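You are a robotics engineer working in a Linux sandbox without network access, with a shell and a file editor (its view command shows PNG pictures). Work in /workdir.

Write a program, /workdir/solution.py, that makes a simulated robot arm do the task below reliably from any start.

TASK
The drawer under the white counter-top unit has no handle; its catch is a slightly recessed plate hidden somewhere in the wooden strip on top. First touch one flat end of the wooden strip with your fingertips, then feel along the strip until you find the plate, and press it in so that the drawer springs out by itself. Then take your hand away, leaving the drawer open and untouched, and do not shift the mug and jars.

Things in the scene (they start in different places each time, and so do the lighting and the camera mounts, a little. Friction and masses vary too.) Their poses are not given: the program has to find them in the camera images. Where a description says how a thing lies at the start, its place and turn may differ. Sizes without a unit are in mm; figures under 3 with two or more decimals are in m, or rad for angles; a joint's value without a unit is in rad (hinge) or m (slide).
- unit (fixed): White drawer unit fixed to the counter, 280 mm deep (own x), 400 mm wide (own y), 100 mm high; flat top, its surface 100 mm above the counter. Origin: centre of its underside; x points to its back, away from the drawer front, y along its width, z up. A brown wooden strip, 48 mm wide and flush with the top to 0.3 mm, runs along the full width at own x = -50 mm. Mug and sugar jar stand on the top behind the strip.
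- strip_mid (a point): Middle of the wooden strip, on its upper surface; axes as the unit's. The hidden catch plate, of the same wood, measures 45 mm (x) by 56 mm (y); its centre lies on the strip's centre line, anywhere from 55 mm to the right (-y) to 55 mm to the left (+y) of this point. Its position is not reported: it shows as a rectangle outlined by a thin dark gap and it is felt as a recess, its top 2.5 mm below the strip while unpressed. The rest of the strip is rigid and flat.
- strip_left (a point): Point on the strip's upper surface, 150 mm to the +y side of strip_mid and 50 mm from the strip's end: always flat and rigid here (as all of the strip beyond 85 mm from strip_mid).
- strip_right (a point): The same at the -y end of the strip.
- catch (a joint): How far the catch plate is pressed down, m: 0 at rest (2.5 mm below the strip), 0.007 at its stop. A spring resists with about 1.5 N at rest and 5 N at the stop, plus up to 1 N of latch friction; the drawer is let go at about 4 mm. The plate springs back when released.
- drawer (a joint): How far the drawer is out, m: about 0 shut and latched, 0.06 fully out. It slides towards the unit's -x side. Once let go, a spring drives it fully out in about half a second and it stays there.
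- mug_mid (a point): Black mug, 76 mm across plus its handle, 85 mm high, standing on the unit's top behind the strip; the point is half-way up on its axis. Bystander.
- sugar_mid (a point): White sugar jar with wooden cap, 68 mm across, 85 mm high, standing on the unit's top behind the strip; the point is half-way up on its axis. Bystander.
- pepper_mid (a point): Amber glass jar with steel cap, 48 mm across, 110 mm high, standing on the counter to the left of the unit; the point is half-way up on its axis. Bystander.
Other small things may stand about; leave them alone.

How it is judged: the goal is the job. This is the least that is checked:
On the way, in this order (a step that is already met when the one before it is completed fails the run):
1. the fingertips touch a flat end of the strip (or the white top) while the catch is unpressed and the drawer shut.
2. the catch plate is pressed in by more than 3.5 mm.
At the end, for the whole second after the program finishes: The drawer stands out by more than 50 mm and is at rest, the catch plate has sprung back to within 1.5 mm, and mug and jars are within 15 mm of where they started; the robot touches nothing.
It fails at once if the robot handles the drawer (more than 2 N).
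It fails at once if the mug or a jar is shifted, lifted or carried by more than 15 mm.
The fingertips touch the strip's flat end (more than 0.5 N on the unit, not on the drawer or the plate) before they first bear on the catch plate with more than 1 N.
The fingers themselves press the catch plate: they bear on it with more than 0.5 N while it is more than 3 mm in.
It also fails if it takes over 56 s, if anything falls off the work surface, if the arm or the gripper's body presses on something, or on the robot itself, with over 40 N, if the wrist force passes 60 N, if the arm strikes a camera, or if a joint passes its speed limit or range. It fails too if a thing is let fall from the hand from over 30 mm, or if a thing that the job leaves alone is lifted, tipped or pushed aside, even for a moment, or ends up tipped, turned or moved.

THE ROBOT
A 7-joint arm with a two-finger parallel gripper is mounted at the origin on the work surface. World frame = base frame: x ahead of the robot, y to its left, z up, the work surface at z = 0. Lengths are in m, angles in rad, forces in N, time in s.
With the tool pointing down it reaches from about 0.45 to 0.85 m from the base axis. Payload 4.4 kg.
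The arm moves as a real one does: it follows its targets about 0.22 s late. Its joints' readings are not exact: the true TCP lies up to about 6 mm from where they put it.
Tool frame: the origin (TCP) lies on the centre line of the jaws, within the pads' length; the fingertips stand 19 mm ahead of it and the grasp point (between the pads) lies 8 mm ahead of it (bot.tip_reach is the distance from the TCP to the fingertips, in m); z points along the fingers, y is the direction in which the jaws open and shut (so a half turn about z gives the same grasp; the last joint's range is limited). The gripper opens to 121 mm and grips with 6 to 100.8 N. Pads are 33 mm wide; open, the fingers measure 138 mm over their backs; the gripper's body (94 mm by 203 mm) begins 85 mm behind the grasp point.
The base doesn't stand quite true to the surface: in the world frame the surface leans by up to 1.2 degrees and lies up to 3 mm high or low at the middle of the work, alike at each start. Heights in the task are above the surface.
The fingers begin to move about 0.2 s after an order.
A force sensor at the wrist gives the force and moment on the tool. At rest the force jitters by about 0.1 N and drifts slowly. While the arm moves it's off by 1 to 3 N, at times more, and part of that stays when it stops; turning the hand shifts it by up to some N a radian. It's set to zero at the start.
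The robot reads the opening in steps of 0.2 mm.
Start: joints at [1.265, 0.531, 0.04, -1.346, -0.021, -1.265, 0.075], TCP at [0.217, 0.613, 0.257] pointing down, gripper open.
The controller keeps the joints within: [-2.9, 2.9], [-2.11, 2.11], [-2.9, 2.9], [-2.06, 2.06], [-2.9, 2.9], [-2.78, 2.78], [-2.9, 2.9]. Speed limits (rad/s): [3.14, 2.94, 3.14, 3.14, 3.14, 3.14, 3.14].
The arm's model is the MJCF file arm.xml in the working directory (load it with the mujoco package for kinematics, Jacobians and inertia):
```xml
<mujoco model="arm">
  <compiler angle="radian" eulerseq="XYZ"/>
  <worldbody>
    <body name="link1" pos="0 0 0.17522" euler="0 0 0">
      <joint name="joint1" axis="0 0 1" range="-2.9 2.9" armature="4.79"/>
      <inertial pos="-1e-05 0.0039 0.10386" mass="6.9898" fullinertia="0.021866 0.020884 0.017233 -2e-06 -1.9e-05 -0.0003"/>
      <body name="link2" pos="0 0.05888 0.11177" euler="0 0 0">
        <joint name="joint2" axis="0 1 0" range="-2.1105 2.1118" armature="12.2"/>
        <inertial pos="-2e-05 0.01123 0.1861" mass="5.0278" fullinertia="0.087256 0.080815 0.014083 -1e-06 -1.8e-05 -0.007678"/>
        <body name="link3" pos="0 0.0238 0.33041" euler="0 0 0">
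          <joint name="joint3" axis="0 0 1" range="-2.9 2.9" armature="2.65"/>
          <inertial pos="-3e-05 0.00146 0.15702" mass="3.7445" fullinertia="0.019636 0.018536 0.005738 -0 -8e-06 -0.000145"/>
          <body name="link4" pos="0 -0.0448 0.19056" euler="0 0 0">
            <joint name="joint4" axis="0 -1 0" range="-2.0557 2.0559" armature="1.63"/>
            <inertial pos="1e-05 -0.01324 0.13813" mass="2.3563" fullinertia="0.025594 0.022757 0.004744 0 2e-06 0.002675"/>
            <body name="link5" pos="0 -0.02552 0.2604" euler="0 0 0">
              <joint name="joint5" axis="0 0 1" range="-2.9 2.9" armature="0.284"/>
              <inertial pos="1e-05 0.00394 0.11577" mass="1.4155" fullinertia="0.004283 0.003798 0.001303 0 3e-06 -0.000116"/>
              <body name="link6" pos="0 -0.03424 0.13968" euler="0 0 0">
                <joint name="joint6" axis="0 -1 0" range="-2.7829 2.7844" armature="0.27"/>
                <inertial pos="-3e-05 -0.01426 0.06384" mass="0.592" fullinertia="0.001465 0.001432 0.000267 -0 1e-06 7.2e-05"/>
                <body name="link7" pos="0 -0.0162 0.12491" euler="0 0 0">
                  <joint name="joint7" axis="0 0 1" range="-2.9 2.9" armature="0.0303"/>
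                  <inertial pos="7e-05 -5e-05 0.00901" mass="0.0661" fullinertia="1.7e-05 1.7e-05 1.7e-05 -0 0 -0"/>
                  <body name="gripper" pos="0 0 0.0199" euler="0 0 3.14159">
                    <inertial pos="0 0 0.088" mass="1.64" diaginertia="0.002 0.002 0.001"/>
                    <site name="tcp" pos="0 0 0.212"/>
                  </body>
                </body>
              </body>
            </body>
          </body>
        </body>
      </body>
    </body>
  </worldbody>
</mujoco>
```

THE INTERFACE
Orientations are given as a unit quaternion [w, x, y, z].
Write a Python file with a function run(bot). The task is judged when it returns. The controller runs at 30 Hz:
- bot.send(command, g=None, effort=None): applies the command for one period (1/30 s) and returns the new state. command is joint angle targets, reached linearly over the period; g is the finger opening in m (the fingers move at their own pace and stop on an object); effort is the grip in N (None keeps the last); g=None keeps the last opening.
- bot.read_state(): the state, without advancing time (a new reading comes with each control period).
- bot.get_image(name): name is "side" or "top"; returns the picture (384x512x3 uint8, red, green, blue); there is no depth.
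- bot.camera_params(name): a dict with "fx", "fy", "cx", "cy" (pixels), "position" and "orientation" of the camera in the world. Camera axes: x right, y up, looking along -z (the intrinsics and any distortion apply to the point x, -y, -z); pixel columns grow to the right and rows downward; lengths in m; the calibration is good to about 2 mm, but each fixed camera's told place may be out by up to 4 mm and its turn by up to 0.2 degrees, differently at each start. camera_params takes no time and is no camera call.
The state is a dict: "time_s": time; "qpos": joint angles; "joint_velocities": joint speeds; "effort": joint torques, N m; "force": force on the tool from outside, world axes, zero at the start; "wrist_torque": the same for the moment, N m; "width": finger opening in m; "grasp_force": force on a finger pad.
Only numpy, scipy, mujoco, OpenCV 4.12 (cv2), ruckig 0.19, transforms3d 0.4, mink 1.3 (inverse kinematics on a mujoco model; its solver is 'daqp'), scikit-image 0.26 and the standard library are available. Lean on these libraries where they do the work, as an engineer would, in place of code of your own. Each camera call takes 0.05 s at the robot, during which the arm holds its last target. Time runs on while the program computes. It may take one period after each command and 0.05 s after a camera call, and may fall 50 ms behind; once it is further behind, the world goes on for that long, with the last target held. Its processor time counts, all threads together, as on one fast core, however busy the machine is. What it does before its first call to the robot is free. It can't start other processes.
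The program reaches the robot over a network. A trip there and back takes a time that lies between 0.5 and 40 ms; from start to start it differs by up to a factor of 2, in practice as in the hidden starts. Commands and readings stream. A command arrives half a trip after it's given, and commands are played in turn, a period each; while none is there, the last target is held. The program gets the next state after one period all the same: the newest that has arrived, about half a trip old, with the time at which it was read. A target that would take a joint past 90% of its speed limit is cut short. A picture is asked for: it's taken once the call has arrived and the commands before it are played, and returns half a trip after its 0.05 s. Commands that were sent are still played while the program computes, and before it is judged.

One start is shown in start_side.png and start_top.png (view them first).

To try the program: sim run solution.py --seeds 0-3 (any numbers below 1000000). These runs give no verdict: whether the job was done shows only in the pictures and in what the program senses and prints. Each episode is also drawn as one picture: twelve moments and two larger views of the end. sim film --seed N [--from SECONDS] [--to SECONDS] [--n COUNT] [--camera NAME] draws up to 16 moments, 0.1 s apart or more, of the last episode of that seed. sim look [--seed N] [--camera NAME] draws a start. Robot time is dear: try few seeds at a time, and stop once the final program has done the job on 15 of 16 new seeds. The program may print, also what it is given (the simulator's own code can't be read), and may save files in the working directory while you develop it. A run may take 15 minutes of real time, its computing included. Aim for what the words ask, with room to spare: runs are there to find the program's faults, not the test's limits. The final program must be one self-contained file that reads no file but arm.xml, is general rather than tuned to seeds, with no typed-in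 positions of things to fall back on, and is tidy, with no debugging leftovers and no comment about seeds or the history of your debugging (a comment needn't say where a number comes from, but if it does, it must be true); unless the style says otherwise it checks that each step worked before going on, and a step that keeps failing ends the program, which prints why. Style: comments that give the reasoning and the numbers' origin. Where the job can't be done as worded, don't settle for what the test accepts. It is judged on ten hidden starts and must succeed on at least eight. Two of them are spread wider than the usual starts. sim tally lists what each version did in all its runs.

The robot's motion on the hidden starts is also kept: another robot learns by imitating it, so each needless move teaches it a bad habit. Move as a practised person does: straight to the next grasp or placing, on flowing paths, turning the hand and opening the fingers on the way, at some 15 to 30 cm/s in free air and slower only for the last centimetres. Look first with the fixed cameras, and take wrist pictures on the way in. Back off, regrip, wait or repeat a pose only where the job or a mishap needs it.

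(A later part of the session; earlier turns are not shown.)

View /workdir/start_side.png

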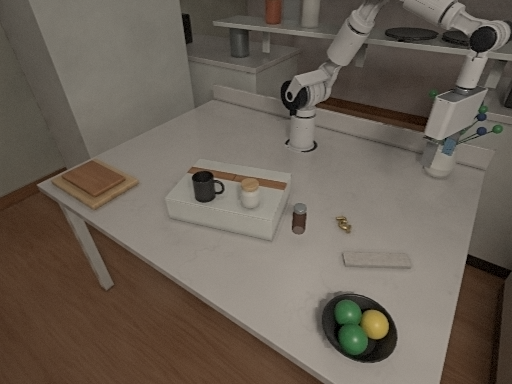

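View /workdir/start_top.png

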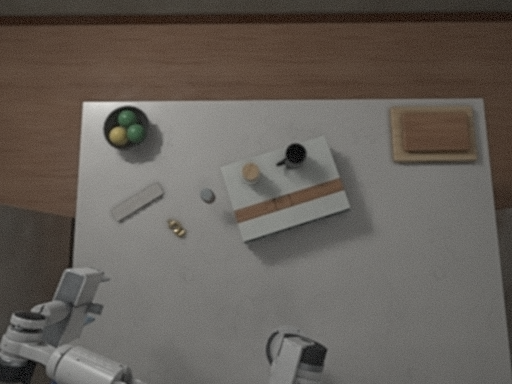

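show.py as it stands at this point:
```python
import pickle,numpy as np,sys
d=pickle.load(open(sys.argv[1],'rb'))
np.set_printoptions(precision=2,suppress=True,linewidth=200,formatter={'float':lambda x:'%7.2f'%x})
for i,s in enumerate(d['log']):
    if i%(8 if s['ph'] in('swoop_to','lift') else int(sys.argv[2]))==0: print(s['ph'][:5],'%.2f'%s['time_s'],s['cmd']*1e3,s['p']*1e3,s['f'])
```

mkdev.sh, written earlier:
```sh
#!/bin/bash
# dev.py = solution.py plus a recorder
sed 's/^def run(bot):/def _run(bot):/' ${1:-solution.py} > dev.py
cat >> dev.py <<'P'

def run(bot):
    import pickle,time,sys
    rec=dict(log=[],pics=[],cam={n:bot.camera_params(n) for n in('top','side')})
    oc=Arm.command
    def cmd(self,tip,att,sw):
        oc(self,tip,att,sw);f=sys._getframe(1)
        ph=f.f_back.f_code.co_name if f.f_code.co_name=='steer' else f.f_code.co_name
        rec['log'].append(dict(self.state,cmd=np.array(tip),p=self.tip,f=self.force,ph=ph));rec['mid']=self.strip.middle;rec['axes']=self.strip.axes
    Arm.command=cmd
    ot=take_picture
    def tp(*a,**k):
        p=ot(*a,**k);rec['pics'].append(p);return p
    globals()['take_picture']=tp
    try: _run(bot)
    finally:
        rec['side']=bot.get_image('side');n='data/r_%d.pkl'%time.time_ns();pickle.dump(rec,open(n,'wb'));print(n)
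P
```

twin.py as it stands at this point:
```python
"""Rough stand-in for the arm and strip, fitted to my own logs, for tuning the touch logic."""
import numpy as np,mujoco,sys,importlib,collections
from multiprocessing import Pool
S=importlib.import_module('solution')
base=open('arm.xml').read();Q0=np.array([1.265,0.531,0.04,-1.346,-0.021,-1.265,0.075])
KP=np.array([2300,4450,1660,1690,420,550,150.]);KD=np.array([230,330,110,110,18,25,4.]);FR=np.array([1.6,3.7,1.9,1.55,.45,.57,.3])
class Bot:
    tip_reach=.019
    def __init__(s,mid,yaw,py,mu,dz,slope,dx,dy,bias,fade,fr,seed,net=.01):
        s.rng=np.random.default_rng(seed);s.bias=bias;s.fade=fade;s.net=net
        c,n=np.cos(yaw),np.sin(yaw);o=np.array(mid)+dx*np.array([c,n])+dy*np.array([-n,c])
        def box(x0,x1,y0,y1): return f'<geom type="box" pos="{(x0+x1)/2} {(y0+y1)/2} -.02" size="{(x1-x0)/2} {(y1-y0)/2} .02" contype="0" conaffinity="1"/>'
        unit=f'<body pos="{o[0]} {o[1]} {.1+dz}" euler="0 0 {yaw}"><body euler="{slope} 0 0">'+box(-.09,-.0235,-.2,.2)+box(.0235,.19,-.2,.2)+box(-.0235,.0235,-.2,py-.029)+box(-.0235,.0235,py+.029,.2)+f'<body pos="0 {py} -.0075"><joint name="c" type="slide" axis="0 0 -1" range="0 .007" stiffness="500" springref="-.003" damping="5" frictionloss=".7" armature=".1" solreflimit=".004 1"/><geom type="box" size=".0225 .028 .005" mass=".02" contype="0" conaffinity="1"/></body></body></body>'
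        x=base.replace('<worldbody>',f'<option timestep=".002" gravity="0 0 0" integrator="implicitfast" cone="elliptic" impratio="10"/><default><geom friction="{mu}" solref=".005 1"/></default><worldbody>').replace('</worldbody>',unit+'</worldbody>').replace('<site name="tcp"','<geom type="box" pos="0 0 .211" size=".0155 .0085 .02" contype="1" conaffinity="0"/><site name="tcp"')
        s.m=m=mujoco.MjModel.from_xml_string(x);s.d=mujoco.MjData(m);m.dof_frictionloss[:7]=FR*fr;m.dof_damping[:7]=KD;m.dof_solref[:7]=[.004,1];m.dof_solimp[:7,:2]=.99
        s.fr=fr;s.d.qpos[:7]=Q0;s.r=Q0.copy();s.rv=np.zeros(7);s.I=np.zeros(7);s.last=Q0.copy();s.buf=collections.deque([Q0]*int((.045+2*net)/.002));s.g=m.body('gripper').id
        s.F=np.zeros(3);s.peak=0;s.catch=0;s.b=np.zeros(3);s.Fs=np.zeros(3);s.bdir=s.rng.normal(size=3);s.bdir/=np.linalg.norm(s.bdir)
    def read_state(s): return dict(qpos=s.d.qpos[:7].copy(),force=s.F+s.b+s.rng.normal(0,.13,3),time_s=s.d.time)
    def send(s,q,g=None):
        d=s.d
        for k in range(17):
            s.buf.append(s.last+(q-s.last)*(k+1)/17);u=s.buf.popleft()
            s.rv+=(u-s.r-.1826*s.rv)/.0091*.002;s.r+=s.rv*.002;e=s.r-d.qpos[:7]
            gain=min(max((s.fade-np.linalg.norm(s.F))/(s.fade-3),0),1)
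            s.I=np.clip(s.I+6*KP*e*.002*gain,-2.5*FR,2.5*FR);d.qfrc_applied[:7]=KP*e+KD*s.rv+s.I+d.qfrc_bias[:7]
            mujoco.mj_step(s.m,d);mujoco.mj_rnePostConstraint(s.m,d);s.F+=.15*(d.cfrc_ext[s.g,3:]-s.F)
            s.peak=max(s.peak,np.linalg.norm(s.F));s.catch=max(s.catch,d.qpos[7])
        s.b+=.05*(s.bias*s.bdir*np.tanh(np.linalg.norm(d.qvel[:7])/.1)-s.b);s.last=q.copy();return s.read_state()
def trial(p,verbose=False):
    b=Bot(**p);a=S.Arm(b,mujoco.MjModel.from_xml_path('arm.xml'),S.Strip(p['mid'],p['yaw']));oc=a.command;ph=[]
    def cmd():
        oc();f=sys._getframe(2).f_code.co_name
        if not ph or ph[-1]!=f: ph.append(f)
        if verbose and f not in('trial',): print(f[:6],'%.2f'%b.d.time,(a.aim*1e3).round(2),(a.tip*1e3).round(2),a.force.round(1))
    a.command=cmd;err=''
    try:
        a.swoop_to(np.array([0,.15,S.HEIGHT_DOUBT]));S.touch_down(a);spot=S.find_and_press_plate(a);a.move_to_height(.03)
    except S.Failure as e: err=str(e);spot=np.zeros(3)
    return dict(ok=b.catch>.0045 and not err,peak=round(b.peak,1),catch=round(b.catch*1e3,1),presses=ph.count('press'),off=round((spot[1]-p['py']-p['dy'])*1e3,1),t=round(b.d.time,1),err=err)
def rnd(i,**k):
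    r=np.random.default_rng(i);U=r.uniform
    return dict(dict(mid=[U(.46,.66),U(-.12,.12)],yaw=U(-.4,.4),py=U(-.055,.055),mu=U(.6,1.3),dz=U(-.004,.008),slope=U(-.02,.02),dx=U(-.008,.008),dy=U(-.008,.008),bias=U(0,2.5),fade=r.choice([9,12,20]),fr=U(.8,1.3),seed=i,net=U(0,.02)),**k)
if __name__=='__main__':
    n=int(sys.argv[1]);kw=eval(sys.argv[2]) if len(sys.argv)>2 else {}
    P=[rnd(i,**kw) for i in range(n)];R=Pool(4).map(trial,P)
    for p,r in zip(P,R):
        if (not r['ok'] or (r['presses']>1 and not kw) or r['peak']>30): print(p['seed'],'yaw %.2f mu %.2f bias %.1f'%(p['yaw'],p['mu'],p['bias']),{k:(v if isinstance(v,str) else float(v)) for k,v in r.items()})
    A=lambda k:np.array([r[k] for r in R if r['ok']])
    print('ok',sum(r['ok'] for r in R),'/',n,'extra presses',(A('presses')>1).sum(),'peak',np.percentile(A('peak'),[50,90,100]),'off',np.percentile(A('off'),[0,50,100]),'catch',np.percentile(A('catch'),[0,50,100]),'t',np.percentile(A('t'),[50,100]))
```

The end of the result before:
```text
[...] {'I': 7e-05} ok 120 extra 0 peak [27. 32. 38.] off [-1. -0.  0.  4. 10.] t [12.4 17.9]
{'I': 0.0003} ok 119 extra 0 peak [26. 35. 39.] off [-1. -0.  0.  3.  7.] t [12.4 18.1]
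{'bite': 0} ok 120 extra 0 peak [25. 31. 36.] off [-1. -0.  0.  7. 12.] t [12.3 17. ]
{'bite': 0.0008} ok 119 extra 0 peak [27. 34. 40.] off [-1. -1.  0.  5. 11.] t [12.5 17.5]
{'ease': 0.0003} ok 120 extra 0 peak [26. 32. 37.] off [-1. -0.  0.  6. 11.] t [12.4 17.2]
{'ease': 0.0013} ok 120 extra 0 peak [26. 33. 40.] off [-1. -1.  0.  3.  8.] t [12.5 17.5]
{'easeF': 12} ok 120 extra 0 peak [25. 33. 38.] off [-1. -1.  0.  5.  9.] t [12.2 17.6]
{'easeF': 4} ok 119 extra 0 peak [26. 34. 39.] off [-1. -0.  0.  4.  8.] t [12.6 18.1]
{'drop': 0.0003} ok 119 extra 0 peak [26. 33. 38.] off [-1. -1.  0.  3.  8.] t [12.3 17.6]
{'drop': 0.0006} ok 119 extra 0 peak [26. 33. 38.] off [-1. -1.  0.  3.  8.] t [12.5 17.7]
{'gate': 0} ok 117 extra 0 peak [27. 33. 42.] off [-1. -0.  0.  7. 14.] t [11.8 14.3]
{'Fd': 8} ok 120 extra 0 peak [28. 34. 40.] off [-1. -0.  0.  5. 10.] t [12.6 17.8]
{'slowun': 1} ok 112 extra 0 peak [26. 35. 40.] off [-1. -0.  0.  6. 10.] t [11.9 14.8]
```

```bash
cd /workdir; export OMP_NUM_THREADS=1; sed -i 's/solref=".005 1"\/>/solref=".012 1" solimp=".95 .99 .001"\/>/' twin.py; python -c "
import twin,numpy as np
np.set_printoptions(suppress=True)
print(twin.trial(twin.rnd(0,mid=[.493,.097],yaw=.3,py=-.015,mu=1.15,dz=.0003,slope=-.009,dx=0,dy=0,bias=0,fade=12,fr=1),True))" | awk 'NR>55 && NR%3==0'; ./mkdev.sh; sim run dev.py --seeds 3,5; for f in $(ls data/r_*|tail -2); do echo $f; python show.py $f 3| awk '$2>4.5 && $1!="move_"'; done
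```

```text
touch_ 4.42 [  0.  150.   -0.3] [  0.   149.99   1.46] [-0.1  0.1  0. ]
touch_ 4.52 [  0. 150.  -1.] [  0.   149.99   0.76] [-0.1  0.3 -0.2]
touch_ 4.62 [  0.  150.   -1.7] [  0.   149.99   0.06] [ 0.1 -0.1 -0.4]
ease_o 4.73 [  0.   150.    -1.12] [  0.01 149.99  -0.04] [-5.7  3.5 25.8]
ease_o 4.83 [  0.   150.     0.88] [  0.02 149.98  -0.03] [-6.7  3.  25.5]
ease_o 4.93 [  0.   150.     0.98] [  0.02 149.98  -0.03] [-6.1  1.7 20.3]
ease_o 5.03 [  0.   150.     1.08] [  0.02 149.98  -0.02] [-2.5  0.9  8. ]
feel_f 5.13 [  0.   149.71  -0.03] [  0.01 149.97  -0.01] [-0.1  0.5  0.3]
feel_f 5.24 [  0.   147.89  -0.85] [ -0.22 149.72   0.16] [-0. -0. -0.]
feel_f 5.34 [  0.   146.12  -0.94] [ -0.13 149.35   0.21] [ 0.   0.3 -0.1]
feel_f 5.44 [  0.   144.39  -1.04] [  0.09 148.12   0.07] [-0.1 -0.  -0.2]
feel_f 5.54 [  0.   142.42  -0.37] [  0.19 147.54   0.01] [-6.3  6.7 17.6]
feel_f 5.64 [  0.   140.87   0.15] [  0.19 147.53   0.04] [-6.1 10.6 17.1]
feel_f 5.75 [  0.   140.48  -0.07] [  0.21 147.25   0.08] [-1.5  4.6  4. ]
feel_f 5.85 [  0.   137.75  -0.42] [  0.32 145.19   0.08] [-2.7 11.3  9.7]
feel_f 5.95 [  0.   134.25  -0.06] [  0.37 143.95   0.1 ] [-3.  12.1 10.5]
feel_f 6.05 [  0.   130.76   0.04] [  0.46 142.3    0.13] [-2.2  9.3  8. ]
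feel_f 6.15 [  0.   127.26   0.05] [  0.5  139.25   0.14] [-2.9 14.4 12.6]
feel_f 6.26 [  0.   124.49   0.39] [  0.48 135.74   0.17] [-3.8 17.4 14.9]
feel_f 6.36 [  0.   122.28  -0.07] [  0.38 131.77   0.2 ] [-1.4  6.4  5.6]
feel_f 6.46 [  0.   118.8   -0.13] [  0.19 127.93   0.22] [-1.7  6.2  5.6]
feel_f 6.56 [  0.   115.3    0.16] [  0.21 125.4    0.24] [-2.9 12.  10.4]
feel_f 6.66 [  0.   112.03   0.43] [  0.29 122.89   0.28] [-2.1  8.4  7.1]
feel_f 6.77 [  0.   108.75   0.13] [  0.25 119.24   0.3 ] [-4.3 18.5 16.2]
feel_f 6.87 [  0.   105.69   0.56] [  0.18 115.73   0.32] [-4.1 18.1 15.7]
feel_f 6.97 [  0.   102.25   0.34] [  0.1  112.13   0.35] [-0.6  3.3  2.9]
feel_f 7.07 [ 0.   98.75  0.23] [ -0.09 108.23   0.38] [-1.4  5.4  4.7]
feel_f 7.17 [ 0.   95.28  0.93] [ -0.1  105.42   0.41] [-1.7  8.5  7.5]
feel_f 7.28 [ 0.   92.63  0.72] [ -0.06 103.37   0.47] [-5.1 19.3 16.7]
feel_f 7.38 [ 0.   90.89  1.  ] [-0.26 98.04  0.46] [-3.4 17.4 15.2]
feel_f 7.48 [ 0.   88.46  0.49] [-0.42 94.01  0.51] [-0.3  0.1  0.2]
feel_f 7.58 [ 0.   85.55  0.17] [-0.44 90.16  0.5 ] [-0.  -0.1 -0.2]
feel_f 7.68 [ 0.   84.29  0.3 ] [-0.32 88.55  0.51] [-2.7  7.4  8.6]
feel_f 7.79 [ 0.   81.29  0.91] [-0.3  88.54  0.56] [-6.1 12.4 13.5]
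feel_f 7.89 [ 0.   78.62  1.16] [-0.28 88.28  0.62] [-2.4  6.6  5.8]
feel_f 7.99 [ 0.   75.53  0.33] [-0.06 82.64  0.76] [-0.   0.1 -0. ]
feel_f 8.09 [ 0.   73.64  0.25] [-0.07 78.76  0.73] [0.1 0.1 0.1]
feel_f 8.19 [ 0.   72.15  0.15] [-0.03 76.07  0.62] [-2.1  6.4 10. ]
feel_f 8.30 [ 0.   69.74  1.05] [ 0.01 76.01  0.68] [-5.2 11.4 16.6]
feel_f 8.40 [ 0.   67.86  1.35] [-0.   76.01  0.71] [-4.8 15.8 16.2]
feel_f 8.50 [ 0.   66.66  1.16] [ 0.11 73.89  0.89] [-0.3  0.8  0.5]
feel_f 8.60 [ 0.   63.76  0.46] [ 0.23 68.54  1.21] [-0.   0.   0.3]
feel_f 8.70 [ 0.   62.22  0.37] [ 0.17 66.03  1.19] [-0.1 -0.2  0.1]
feel_f 8.81 [ 0.   60.39  0.29] [-0.   64.11  1.  ] [-0.3 -0.1 -0.2]
feel_f 8.91 [ 0.   58.7   0.18] [-0.14 62.84  0.74] [-5.1  7.7 22.3]
feel_f 9.01 [ 0.   57.74  1.68] [-0.13 62.83  0.79] [-6.7 11.9 26.9]
feel_f 9.11 [ 0.   57.78  1.81] [-0.13 62.83  0.82] [-5.4 14.7 21.9]
feel_f 9.21 [ 0.   57.15  1.45] [-0.14 62.82  0.85] [-3.  15.3 13.6]
feel_f 9.32 [ 0.   54.43  0.57] [-0.03 59.36  1.16] [-0.1  0.1 -0. ]
feel_f 9.42 [ 0.   52.34  0.42] [-0.05 56.61  1.32] [-0.   0.1 -0. ]
feel_f 9.52 [ 0.   50.93  0.33] [-0.04 54.49  1.18] [-0.1 -0.   0.1]
feel_f 9.62 [ 0.   49.06  0.24] [-0.01 52.89  0.82] [-3.9  6.8 19.1]
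feel_f 9.72 [ 0.   48.57  1.73] [ 0.02 52.87  0.87] [-6.5 12.3 26.6]
feel_f 9.83 [ 0.   48.45  1.86] [ 0.02 52.86  0.91] [-5.1 14.9 21.5]
feel_f 9.93 [ 0.   47.81  1.49] [ 0.01 52.86  0.93] [-2.7 15.2 13.3]
feel_f 10.03 [ 0.   45.08  0.63] [ 0.04 49.46  1.24] [ 0.   0.1 -0.1]
feel_f 10.13 [ 0.   43.14  0.49] [-0.02 47.05  1.36] [-0.1  0.2 -0. ]
feel_f 10.23 [ 0.   41.67  0.39] [-0.08 45.08  1.25] [-0.   0.2 -0.1]
feel_f 10.34 [ 0.   39.93  0.3 ] [-0.03 43.5   0.91] [-2.1  5.  11.4]
feel_f 10.44 [ 0.   37.77  1.78] [ 0.   43.45  0.95] [-6.1 11.6 26.4]
feel_f 10.54 [ 0.   37.04  1.97] [ 0.   43.45  0.99] [-5.  15.3 22.9]
feel_f 10.64 [ 0.   36.93  1.63] [-0.   43.45  1.03] [-3.3 18.4 16.3]
feel_f 10.74 [ 0.   34.89  0.83] [-0.02 39.37  1.38] [-0.2 -0.1 -0. ]
feel_f 10.85 [ 0.   32.24  0.61] [-0.12 36.18  1.59] [-0.4  0.1  0.1]
feel_f 10.95 [ 0.   30.93  0.51] [-0.01 34.34  1.37] [-0.1  0.1 -0.1]
feel_f 11.05 [ 0.   29.19  0.43] [-0.03 32.91  1.  ] [-4.5  7.8 21.8]
feel_f 11.15 [ 0.   28.28  1.92] [-0.01 32.9   1.05] [-6.5 12.5 27.5]
feel_f 11.25 [ 0.  28.3  2.1] [-0.01 32.89  1.08] [-5.4 15.4 23. ]
feel_f 11.36 [ 0.   27.86  1.71] [-0.02 32.89  1.11] [-3.  15.6 14.2]
feel_f 11.46 [ 0.   25.81  1.35] [-0.07 30.5   1.33] [-0.2  0.1  0.2]
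feel_f 11.56 [ 0.   23.79  0.69] [-0.22 27.37  1.56] [-0.1  0.2  0.2]
feel_f 11.66 [ 0.   22.22  0.61] [-0.18 25.49  1.44] [-0.1  0.1  0.1]
feel_f 11.76 [ 0.   20.48  0.53] [-0.22 23.96  1.03] [-2.9  5.  12.9]
feel_f 11.87 [ 0.   18.06  1.74] [-0.2  23.93  1.07] [-6.  11.6 23.4]
feel_f 11.97 [ 0.   16.9   2.05] [-0.19 23.92  1.09] [-6.6 15.7 23.4]
feel_f 12.07 [ 0.   16.91  1.86] [-0.19 23.92  1.11] [-4.7 19.4 17.9]
feel_f 12.17 [ 0.   15.48  1.09] [ 0.09 19.84  1.5 ] [-0.3  0.4 -0.1]
feel_f 12.27 [ 0.   13.45  0.74] [-0.14 16.2   1.75] [ 0.1  0.2 -0.1]
feel_f 12.38 [ 0.   11.99  0.67] [-0.21 14.66  1.45] [ 0.2 -0.1  0.1]
feel_f 12.48 [ 0.   10.22  0.54] [-0.3  13.63  1.04] [-4.   5.4 15.1]
feel_f 12.58 [0.   8.17 1.53] [-0.29 13.62  1.05] [-5.9 10.2 20.1]
feel_f 12.68 [0.   7.75 1.87] [-0.29 13.61  1.04] [-6.  14.5 21.6]
feel_f 12.78 [0.   7.58 1.82] [-0.29 13.61  1.04] [-5.1 17.4 18.4]
feel_f 12.89 [0.   6.46 1.75] [-0.15 12.87  1.12] [-0.8  2.7  2.1]
feel_f 12.99 [0.   4.35 0.84] [0.08 7.87 1.61] [0.  0.  0.1]
feel_f 13.09 [0.   2.81 0.72] [-0.18  5.74  1.61] [ 0.1  0.1 -0.2]
feel_f 13.19 [0.   1.04 0.65] [-0.35  4.18  1.19] [0.1 0.2 0.2]
feel_f 13.29 [ 0.   -1.16  1.22] [-0.41  3.78  1.04] [-4.3  7.9 12.5]
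feel_f 13.40 [ 0.   -4.36  1.46] [-0.41  3.78  1.01] [-4.8 12.3 14.5]
feel_f 13.50 [ 0.   -6.45  1.53] [-0.38  3.67  1.  ] [-3.2 10.9  9.9]
feel_f 13.60 [ 0.   -9.59  0.71] [ 0.02 -2.25  1.18] [-0.1 -0.1 -0.2]
feel_f 13.70 [  0.   -11.63   0.6 ] [ 0.   -6.31  1.18] [-0.  -0.  -0.1]
feel_f 13.80 [  0.   -13.08   0.5 ] [ 0.1  -9.15  1.  ] [-0.1  0.1 -0.2]
feel_f 13.91 [  0.   -14.84   0.31] [  0.16 -11.07   0.77] [-0.1  0.3  0.1]
feel_f 14.01 [  0.   -16.68   0.03] [  0.17 -12.61   0.64] [-0.2  0.2 -0.2]
press 14.11 [  0.   -18.23  -0.41] [  0.07 -14.18   0.47] [ 0.1 -0.1  0.2]
press 14.21 [  0.   -17.64  -1.11] [ -0.   -15.91   0.21] [-0.1  0.2 -0.2]
press 14.31 [  0.   -14.5   -1.81] [ -0.22 -17.33  -0.23] [-0.2  0.2  0. ]
press 14.42 [  0.   -11.12  -2.79] [ -0.27 -17.47  -0.72] [ 0.1  0.2 -0. ]
press 14.52 [ 0.   -9.84 -3.99] [  0.48 -16.03  -1.13] [-0.4 -1.3  1.1]
press 14.62 [ 0.   -9.83 -5.19] [  0.66 -13.44  -1.93] [-0.1 -1.9  1.9]
press 14.72 [ 0.   -9.83 -6.39] [  0.55 -11.56  -3.04] [ 0.  -3.1  2.8]
press 14.82 [ 0.   -9.83 -7.59] [  0.48 -10.94  -4.26] [ 0.4 -4.   3.6]
press 14.93 [ 0.   -9.83 -7.99] [  0.47 -10.76  -5.49] [ 0.7 -4.7  4.6]
press 15.03 [ 0.   -9.83 -7.99] [  0.49 -10.73  -6.61] [ 0.9 -4.8  4.8]
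move_t 15.13 [ 0.   -9.83 -4.74] [  0.49 -10.7   -7.29] [ 1.5 -5.   5. ]
move_t 15.23 [ 0.   -9.83  6.46] [  0.48 -10.65  -7.43] [ 0.9 -5.   4.7]
move_t 15.33 [ 0.   -9.83 21.42] [-0.2  -9.88 -5.81] [ 2.6 -2.4  3.2]
move_t 15.44 [ 0.   -9.83 29.13] [-1.87 -8.43  1.66] [0.  0.1 0.2]
move_t 15.54 [ 0.   -9.83 30.  ] [-1.01 -8.29 13.97] [ 0.   0.1 -0.3]
move_t 15.64 [ 0.   -9.83 30.  ] [ 0.69 -8.66 23.92] [ 0.1  0.  -0.1]
move_t 15.74 [ 0.   -9.83 30.  ] [ 0.7  -8.93 27.83] [ 0.1  0.  -0.2]
{'ok': True, 'peak': np.float64(32.0), 'catch': np.float64(6.2), 'presses': 1, 'off': np.float64(5.2), 't': 15.8, 'err': ''}
seed 3: ran (15.04 s)
  peaks (forces smoothed over 0.04 s; joint_speed as a share of its limit): {'wrist_N': 36.27, 'joint_speed': 0.36}
  printed:
    Done: the drawer is out and the hand is clear.
    data/r_1799224672174243924.pkl
    mid [0.499 0.015 0.1  ] yaw 16 q3 -0.41 q4min -1.98 rim [0.0, 0.27]
    swoop_to t=2.84 end [ -1.  152.6  22.9] zmin 22.9 |f|max [1.2 1.6 1.3] 
    touch_do t=4.84 end [  0.  150.    0.8] zmin 0.8 |f|max [ 2.7  1.4 11.4] 
    ease_off t=5.17 end [  0.  150.    0.8] zmin 0.7 |f|max [ 5.   3.  22.8] 
    feel_for t=11.38 end [-0.4  2.6  1.6] zmin 0.7 |f|max [ 5.1 27.5 26.5]  steady fz -0.7..26.5
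    press    t=12.34 end [ 0.  -3.  -5.6] zmin -5.6 |f|max [3.2 0.6 6.1] 
    move_to  t=13.51 end [-1.000e-01 -3.100e+00  1.082e+02] zmin -6.5 |f|max [2.1 1.8 4.1] 
seed 5: ran (13.58 s)
  peaks (forces smoothed over 0.04 s; joint_speed as a share of its limit): {'wrist_N': 21.28, 'joint_speed': 0.35}
  printed:
    Done: the drawer is out and the hand is clear.
    data/r_1799224671433189078.pkl
    mid [0.493 0.097 0.1  ] yaw 17 q3 -0.26 q4min -1.97 rim [-0.03, 0.61]
    swoop_to t=2.58 end [ -1.  152.5  23.8] zmin 23.8 |f|max [1.2 1.8 1.4] 
    touch_do t=4.65 end [  0.  150.    0.3] zmin 0.3 |f|max [1.6 0.7 6.8] 
    ease_off t=4.98 end [  0.  150.    0.3] zmin 0.2 |f|max [ 5.2  1.7 19.6] 
    feel_for t=9.92 end [-0.5 -7.4  1.1] zmin 0.3 |f|max [ 5.  16.7 14.2]  steady fz 0.8..9.7
    press    t=10.85 end [ -0.2 -13.9  -6. ] zmin -6.0 |f|max [4.  1.4 6. ] 
    move_to  t=12.02 end [ 1.000e-01 -1.420e+01  1.081e+02] zmin -7.0 |f|max [3.2 2.2 4.2] 
seed 3 drawn, picture: /workdir/pics/film_21_3.png
seed 5 drawn, picture: /workdir/pics/film_21_5.png
2 run
data/r_1799224671433189078.pkl
touch 4.58 [   0.00  150.00   -1.00] [  -0.00  150.00    0.72] [  -0.19   -0.44    0.29]
ease_ 4.68 [   0.00  150.00   -1.47] [   0.02  149.99    0.23] [  -2.70    1.20   13.16]
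ease_ 4.78 [   0.00  150.00    1.15] [   0.04  149.98    0.19] [  -5.12    1.15   18.85]
ease_ 4.88 [   0.00  150.00    1.29] [   0.04  149.98    0.19] [  -5.17    1.71   19.24]
ease_ 4.98 [   0.00  150.00    1.39] [   0.03  149.99    0.30] [  -2.44    0.39    6.44]
feel_ 5.08 [   0.00  149.12   -0.21] [   0.02  149.97    0.36] [  -0.43    0.56    2.33]
feel_ 5.18 [   0.00  145.95   -0.39] [   0.02  149.92    0.39] [  -0.03    1.28    1.20]
feel_ 5.28 [   0.00  143.56   -0.45] [   0.14  149.11    0.37] [   0.01    2.51    2.17]
feel_ 5.38 [   0.00  140.28   -0.23] [   0.26  148.33    0.27] [  -3.77   10.56   13.30]
feel_ 5.48 [   0.00  137.47    0.23] [   0.27  148.22    0.27] [  -4.96   16.67   14.24]
feel_ 5.58 [   0.00  134.62    0.12] [   0.72  145.71    0.38] [  -0.78    9.74    8.13]
feel_ 5.68 [   0.00  131.12    0.06] [   0.93  142.31    0.43] [  -0.34    7.85    6.90]
feel_ 5.78 [   0.00  127.62    0.15] [   1.04  139.05    0.46] [  -0.30    8.33    7.56]
feel_ 5.88 [   0.00  124.12    0.24] [   1.14  135.63    0.50] [  -0.41    8.61    7.66]
feel_ 5.98 [   0.00  120.62    0.27] [   1.17  132.17    0.54] [  -0.13    8.18    7.23]
feel_ 6.08 [   0.00  117.12    0.30] [   1.17  128.63    0.59] [   0.25    7.91    6.70]
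feel_ 6.18 [   0.00  113.62    0.36] [   1.16  125.13    0.62] [  -0.19    7.82    6.95]
feel_ 6.28 [   0.00  110.12    0.41] [   1.16  121.64    0.67] [  -0.30    8.40    6.86]
feel_ 6.38 [   0.00  106.62    0.46] [   1.16  118.12    0.71] [  -0.03    8.22    6.81]
feel_ 6.48 [   0.00  103.12    0.51] [   1.14  114.60    0.74] [   0.19    8.01    6.87]
feel_ 6.58 [   0.00   99.62    0.57] [   1.12  111.09    0.78] [  -0.03    8.01    6.94]
feel_ 6.68 [   0.00   96.12    0.63] [   1.12  107.57    0.83] [   0.13    8.06    7.01]
feel_ 6.78 [   0.00   92.62    0.69] [   1.11  104.06    0.87] [  -0.22    7.97    6.87]
feel_ 6.88 [   0.00   89.12    0.70] [   1.08  100.52    0.90] [   0.08    8.14    6.42]
feel_ 6.98 [   0.00   85.62    0.75] [   1.05   96.97    0.95] [  -0.08    7.56    6.13]
feel_ 7.08 [   0.00   82.12    0.79] [   1.02   93.45    0.96] [  -0.36    7.57    6.29]
feel_ 7.18 [   0.00   78.62    0.81] [   1.00   89.92    0.98] [  -0.47    7.74    6.46]
feel_ 7.28 [   0.00   75.12    0.86] [   0.97   86.39    0.99] [  -0.35    7.24    6.45]
feel_ 7.38 [   0.00   71.62    0.85] [   0.97   82.87    1.01] [   0.04    7.06    6.31]
feel_ 7.48 [   0.00   68.12    0.85] [   0.96   79.34    1.01] [   0.22    7.40    6.35]
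feel_ 7.58 [   0.00   64.62    0.86] [   0.97   75.82    1.02] [  -0.14    7.04    6.18]
feel_ 7.68 [   0.00   61.12    0.87] [   0.99   72.31    1.02] [  -0.48    7.36    6.11]
feel_ 7.78 [   0.00   57.62    0.88] [   1.02   68.79    1.03] [  -0.17    7.20    6.47]
feel_ 7.88 [   0.00   54.12    0.88] [   1.06   65.30    1.03] [  -0.04    7.74    6.85]
feel_ 7.98 [   0.00   50.62    1.01] [   1.15   62.02    1.07] [  -0.29    9.21    7.67]
feel_ 8.08 [   0.00   47.12    1.10] [   1.20   58.61    1.11] [  -0.16    9.59    8.49]
feel_ 8.18 [   0.00   43.62    1.21] [   1.23   55.17    1.15] [  -0.21    9.58    8.52]
feel_ 8.28 [   0.00   40.12    1.31] [   1.23   51.72    1.20] [   0.06   10.47    8.89]
feel_ 8.38 [   0.00   36.62    1.43] [   1.07   48.34    1.22] [   0.38   11.13    9.22]
feel_ 8.48 [   0.00   33.12    1.49] [   0.93   44.77    1.27] [   0.36   10.48    9.09]
feel_ 8.58 [   0.00   29.62    1.56] [   0.81   41.21    1.32] [   0.65   10.14    8.61]
feel_ 8.68 [   0.00   26.12    1.60] [   0.70   37.55    1.37] [   0.46    8.57    7.32]
feel_ 8.78 [   0.00   22.62    1.60] [   0.56   33.81    1.42] [   0.39    7.36    6.47]
feel_ 8.88 [   0.00   19.12    1.61] [   0.41   29.98    1.48] [   0.21    5.75    4.89]
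feel_ 8.98 [   0.00   15.64    1.43] [   0.00   25.31    1.57] [  -0.03    1.42    1.14]
feel_ 9.08 [   0.00   13.13    1.30] [  -0.36   20.77    1.56] [  -0.21    2.42    2.21]
feel_ 9.18 [   0.00   10.68    1.45] [  -0.17   17.75    1.53] [  -0.33    5.39    4.78]
feel_ 9.28 [   0.00    7.18    1.50] [   0.04   15.12    1.55] [  -0.44    5.85    5.08]
feel_ 9.38 [   0.00    3.68    1.47] [   0.15   12.26    1.59] [  -0.12    5.09    4.10]
feel_ 9.48 [   0.00    0.18    1.43] [   0.15    9.03    1.58] [  -0.33    5.20    4.41]
feel_ 9.58 [   0.00   -3.32    1.43] [   0.17    5.68    1.57] [  -0.38    5.84    5.05]
feel_ 9.68 [   0.00   -6.82    1.41] [   0.17    2.17    1.55] [   0.11    4.85    4.66]
feel_ 9.78 [   0.00  -10.32    1.23] [   0.08   -1.69    1.45] [   0.49    1.72    1.70]
feel_ 9.88 [   0.00  -13.00    0.72] [  -0.45   -6.12    1.17] [  -0.30    0.28   -0.24]
press 9.98 [   0.00  -13.83    0.19] [  -0.46   -9.61    0.99] [   0.15   -0.04   -0.29]
press 10.08 [   0.00  -13.84   -0.51] [  -0.34  -12.19    0.75] [   0.03   -0.30   -0.29]
press 10.18 [   0.00  -13.84   -1.21] [  -0.53  -13.47    0.30] [   0.43    0.01   -0.39]
press 10.28 [   0.00  -13.84   -2.36] [  -0.63  -13.78   -0.23] [  -1.25    1.14    3.77]
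press 10.38 [   0.00  -13.84   -3.56] [  -0.52  -13.79   -0.69] [  -3.54    1.05    4.98]
press 10.48 [   0.00  -13.84   -4.76] [  -0.47  -13.80   -1.56] [  -3.70    1.13    4.90]
press 10.58 [   0.00  -13.84   -5.96] [  -0.45  -13.81   -2.66] [  -3.77    0.95    5.48]
press 10.68 [   0.00  -13.84   -7.16] [  -0.42  -13.82   -3.80] [  -4.03    1.15    5.98]
press 10.78 [   0.00  -13.84   -7.45] [  -0.20  -13.87   -5.07] [  -2.73    0.81    3.41]
data/r_1799224672174243924.pkl
touch 4.58 [   0.00  150.00    0.87] [   0.00  150.00    2.53] [  -0.46    0.19   -0.04]
touch 4.67 [   0.00  150.00    0.17] [   0.01  150.00    1.83] [  -0.53    0.19    0.04]
touch 4.78 [   0.00  150.00   -0.53] [   0.00  150.00    1.12] [  -0.55    0.20   -0.23]
ease_ 4.88 [   0.00  150.00   -1.00] [   0.02  149.98    0.74] [  -2.52    1.99   15.90]
ease_ 4.97 [   0.00  150.00    1.63] [   0.03  149.98    0.69] [  -5.03    2.51   22.72]
ease_ 5.08 [   0.00  150.00    1.78] [   0.03  149.97    0.71] [  -4.59    2.59   21.02]
ease_ 5.17 [   0.00  150.00    1.88] [   0.04  149.95    0.84] [  -2.18    1.80    5.47]
feel_ 5.28 [   0.00  149.12    0.26] [   0.06  149.80    0.93] [   0.13    1.13    0.65]
feel_ 5.38 [   0.00  146.38    0.02] [   0.08  149.44    0.99] [   0.20    0.15   -0.24]
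feel_ 5.47 [   0.00  145.05   -0.05] [   0.12  148.43    0.98] [   0.25    0.11   -0.30]
feel_ 5.58 [   0.00  143.04    0.08] [   0.14  147.60    0.81] [  -2.00    6.80   11.50]
feel_ 5.67 [   0.00  139.81    1.06] [   0.16  147.54    0.72] [  -4.72   12.75   25.38]
feel_ 5.78 [   0.00  138.80    1.21] [   0.15  147.44    0.76] [  -3.77   18.38   21.21]
feel_ 5.88 [   0.00  138.67    0.99] [   0.30  145.92    0.89] [  -0.08    9.44    8.99]
feel_ 5.97 [   0.00  136.08    0.51] [   0.33  142.87    0.98] [   0.47    3.28    2.90]
feel_ 6.08 [   0.00  132.82    0.29] [   0.26  140.08    1.02] [   0.39    2.33    2.34]
feel_ 6.17 [   0.00  129.58    0.49] [   0.29  137.97    0.95] [  -0.70   10.55   11.08]
feel_ 6.28 [   0.00  126.37    1.37] [   0.34  137.63    0.86] [  -4.21   22.60   25.97]
feel_ 6.38 [   0.00  125.56    1.69] [   0.43  136.95    0.92] [  -2.49   20.29   20.02]
feel_ 6.47 [   0.00  125.28    1.01] [   0.58  131.47    1.17] [   0.53    1.79    1.91]
feel_ 6.58 [   0.00  122.52    0.41] [  -0.15  126.47    1.27] [   0.16   -0.33   -0.01]
feel_ 6.67 [   0.00  120.38    0.53] [  -0.29  124.97    1.09] [  -0.84    8.06    9.91]
feel_ 6.78 [   0.00  118.68    1.47] [  -0.26  124.87    1.00] [  -4.59   15.88   24.21]
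feel_ 6.88 [   0.00  118.29    1.83] [  -0.25  124.79    1.01] [  -4.71   20.13   23.20]
feel_ 6.97 [   0.00  118.10    1.62] [  -0.16  123.79    1.12] [  -0.33   11.56   11.40]
feel_ 7.08 [   0.00  116.02    1.10] [  -0.06  121.02    1.26] [   0.09    2.13    2.22]
feel_ 7.17 [   0.00  112.82    0.74] [  -0.09  117.94    1.42] [   0.07   -0.30   -0.42]
feel_ 7.28 [   0.00  111.49    0.71] [  -0.18  115.79    1.23] [  -0.01    6.03    6.65]
feel_ 7.38 [   0.00  109.03    1.63] [  -0.14  115.64    1.13] [  -3.91   15.59   21.18]
feel_ 7.47 [   0.00  107.32    2.01] [  -0.14  115.57    1.13] [  -4.06   20.52   22.23]
feel_ 7.58 [   0.00  107.41    1.78] [  -0.00  113.96    1.25] [  -0.05   10.82   10.97]
feel_ 7.67 [   0.00  105.38    1.37] [  -0.02  110.56    1.38] [   0.34    2.79    2.82]
feel_ 7.78 [   0.00  102.18    1.01] [  -0.05  107.25    1.62] [   0.07   -0.51   -0.49]
feel_ 7.88 [   0.00  100.86    0.90] [  -0.20  104.81    1.43] [   0.32    1.18    1.88]
feel_ 7.97 [   0.00   98.23    1.58] [  -0.18  104.36    1.29] [  -2.66   13.72   17.44]
feel_ 8.07 [   0.00   95.60    2.08] [  -0.17  104.28    1.28] [  -3.65   18.75   21.96]
feel_ 8.18 [   0.00   95.48    2.15] [  -0.05  103.43    1.35] [  -1.50   14.65   14.34]
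feel_ 8.28 [   0.00   94.41    1.62] [  -0.02   99.10    1.54] [   0.13    1.25    0.81]
feel_ 8.38 [   0.00   91.36    1.14] [  -0.22   95.54    1.81] [   0.18   -0.53   -0.13]
feel_ 8.47 [   0.00   89.92    1.04] [  -0.40   93.56    1.57] [   0.19    0.21    0.57]
feel_ 8.57 [   0.00   87.58    1.64] [  -0.39   93.11    1.38] [  -2.40   11.60   13.30]
feel_ 8.68 [   0.00   84.66    1.94] [  -0.38   93.04    1.35] [  -3.15   16.57   16.75]
feel_ 8.78 [   0.00   83.41    1.99] [  -0.16   91.68    1.43] [  -0.48    9.78    8.99]
feel_ 8.88 [   0.00   80.44    1.52] [  -0.21   87.35    1.59] [   0.17    0.85    0.90]
feel_ 8.97 [   0.00   77.77    1.35] [  -0.47   83.92    1.57] [   0.41    2.63    2.91]
feel_ 9.07 [   0.00   75.69    1.48] [  -0.14   81.49    1.52] [  -0.61    6.42    6.23]
feel_ 9.18 [   0.00   72.22    1.53] [   0.16   79.21    1.54] [  -0.24    5.31    5.57]
feel_ 9.28 [   0.00   68.72    1.49] [   0.35   76.43    1.57] [  -0.29    4.12    4.11]
feel_ 9.38 [   0.00   65.22    1.42] [   0.33   73.24    1.57] [  -0.03    4.16    4.02]
feel_ 9.47 [   0.00   61.72    1.44] [   0.26   70.08    1.55] [   0.01    5.80    6.02]
feel_ 9.57 [   0.00   58.22    1.57] [   0.29   66.91    1.59] [   0.16    6.59    7.02]
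feel_ 9.68 [   0.00   54.72    1.62] [   0.31   63.49    1.64] [   0.07    6.19    6.54]
feel_ 9.78 [   0.00   51.22    1.67] [   0.29   59.94    1.69] [   0.18    6.26    6.47]
feel_ 9.88 [   0.00   47.72    1.71] [   0.27   56.42    1.73] [   0.12    6.13    6.22]
feel_ 9.97 [   0.00   44.22    1.79] [   0.25   52.95    1.78] [   0.15    6.36    6.29]
feel_ 10.07 [   0.00   40.72    1.82] [   0.23   49.47    1.83] [   0.57    6.66    6.10]
feel_ 10.18 [   0.00   37.22    1.88] [   0.21   45.97    1.87] [   0.10    6.36    6.49]
feel_ 10.28 [   0.00   33.72    1.93] [   0.20   42.51    1.92] [   0.32    6.08    6.45]
feel_ 10.38 [   0.00   30.22    1.95] [   0.17   38.93    1.96] [   0.11    5.96    5.70]
feel_ 10.47 [   0.00   26.72    1.94] [   0.13   35.39    1.98] [  -0.18    5.75    5.57]
feel_ 10.57 [   0.00   23.22    2.02] [   0.10   31.92    2.00] [   0.18    6.32    5.96]
feel_ 10.68 [   0.00   19.72    2.01] [   0.09   28.45    2.02] [   0.10    5.91    5.60]
feel_ 10.78 [   0.00   16.22    2.01] [   0.05   24.95    2.04] [   0.18    6.01    5.59]
feel_ 10.88 [   0.00   12.72    2.03] [   0.03   21.47    2.04] [   0.30    5.90    6.12]
feel_ 10.97 [   0.00    9.22    2.04] [   0.02   17.96    2.05] [   0.47    5.74    5.84]
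feel_ 11.07 [   0.00    5.72    2.00] [  -0.01   14.35    2.04] [   0.34    5.15    4.75]
feel_ 11.18 [   0.00    2.22    1.86] [  -0.05   10.59    1.99] [   0.40    3.40    3.17]
feel_ 11.28 [   0.00   -1.07    1.48] [  -0.23    6.25    1.80] [   0.20   -0.22   -0.74]
feel_ 11.38 [   0.00   -2.53    1.12] [  -0.43    2.63    1.61] [   0.43    0.04   -0.25]
press 11.47 [   0.00   -3.36    0.53] [  -0.32   -0.28    1.40] [   0.05   -0.05   -0.68]
press 11.57 [   0.00   -2.91   -0.17] [  -0.24   -2.16    1.11] [   0.12   -0.05   -0.34]
press 11.68 [   0.00   -2.91   -0.87] [  -0.35   -2.90    0.64] [   0.10   -0.27   -0.34]
press 11.78 [   0.00   -2.91   -2.01] [  -0.36   -2.93    0.22] [  -0.73   -0.09    4.72]
press 11.88 [   0.00   -2.91   -3.21] [  -0.26   -2.91   -0.28] [  -2.92   -0.30    5.04]
press 11.97 [   0.00   -2.91   -4.41] [  -0.21   -2.93   -1.18] [  -3.08   -0.28    4.93]
press 12.07 [   0.00   -2.91   -5.61] [  -0.19   -2.95   -2.30] [  -3.23   -0.57    5.51]
press 12.18 [   0.00   -2.91   -6.81] [  -0.13   -2.97   -3.44] [  -2.66   -0.30    3.49]
press 12.28 [   0.00   -2.91   -6.96] [   0.01   -3.00   -4.77] [  -2.11   -0.33    3.42]
```

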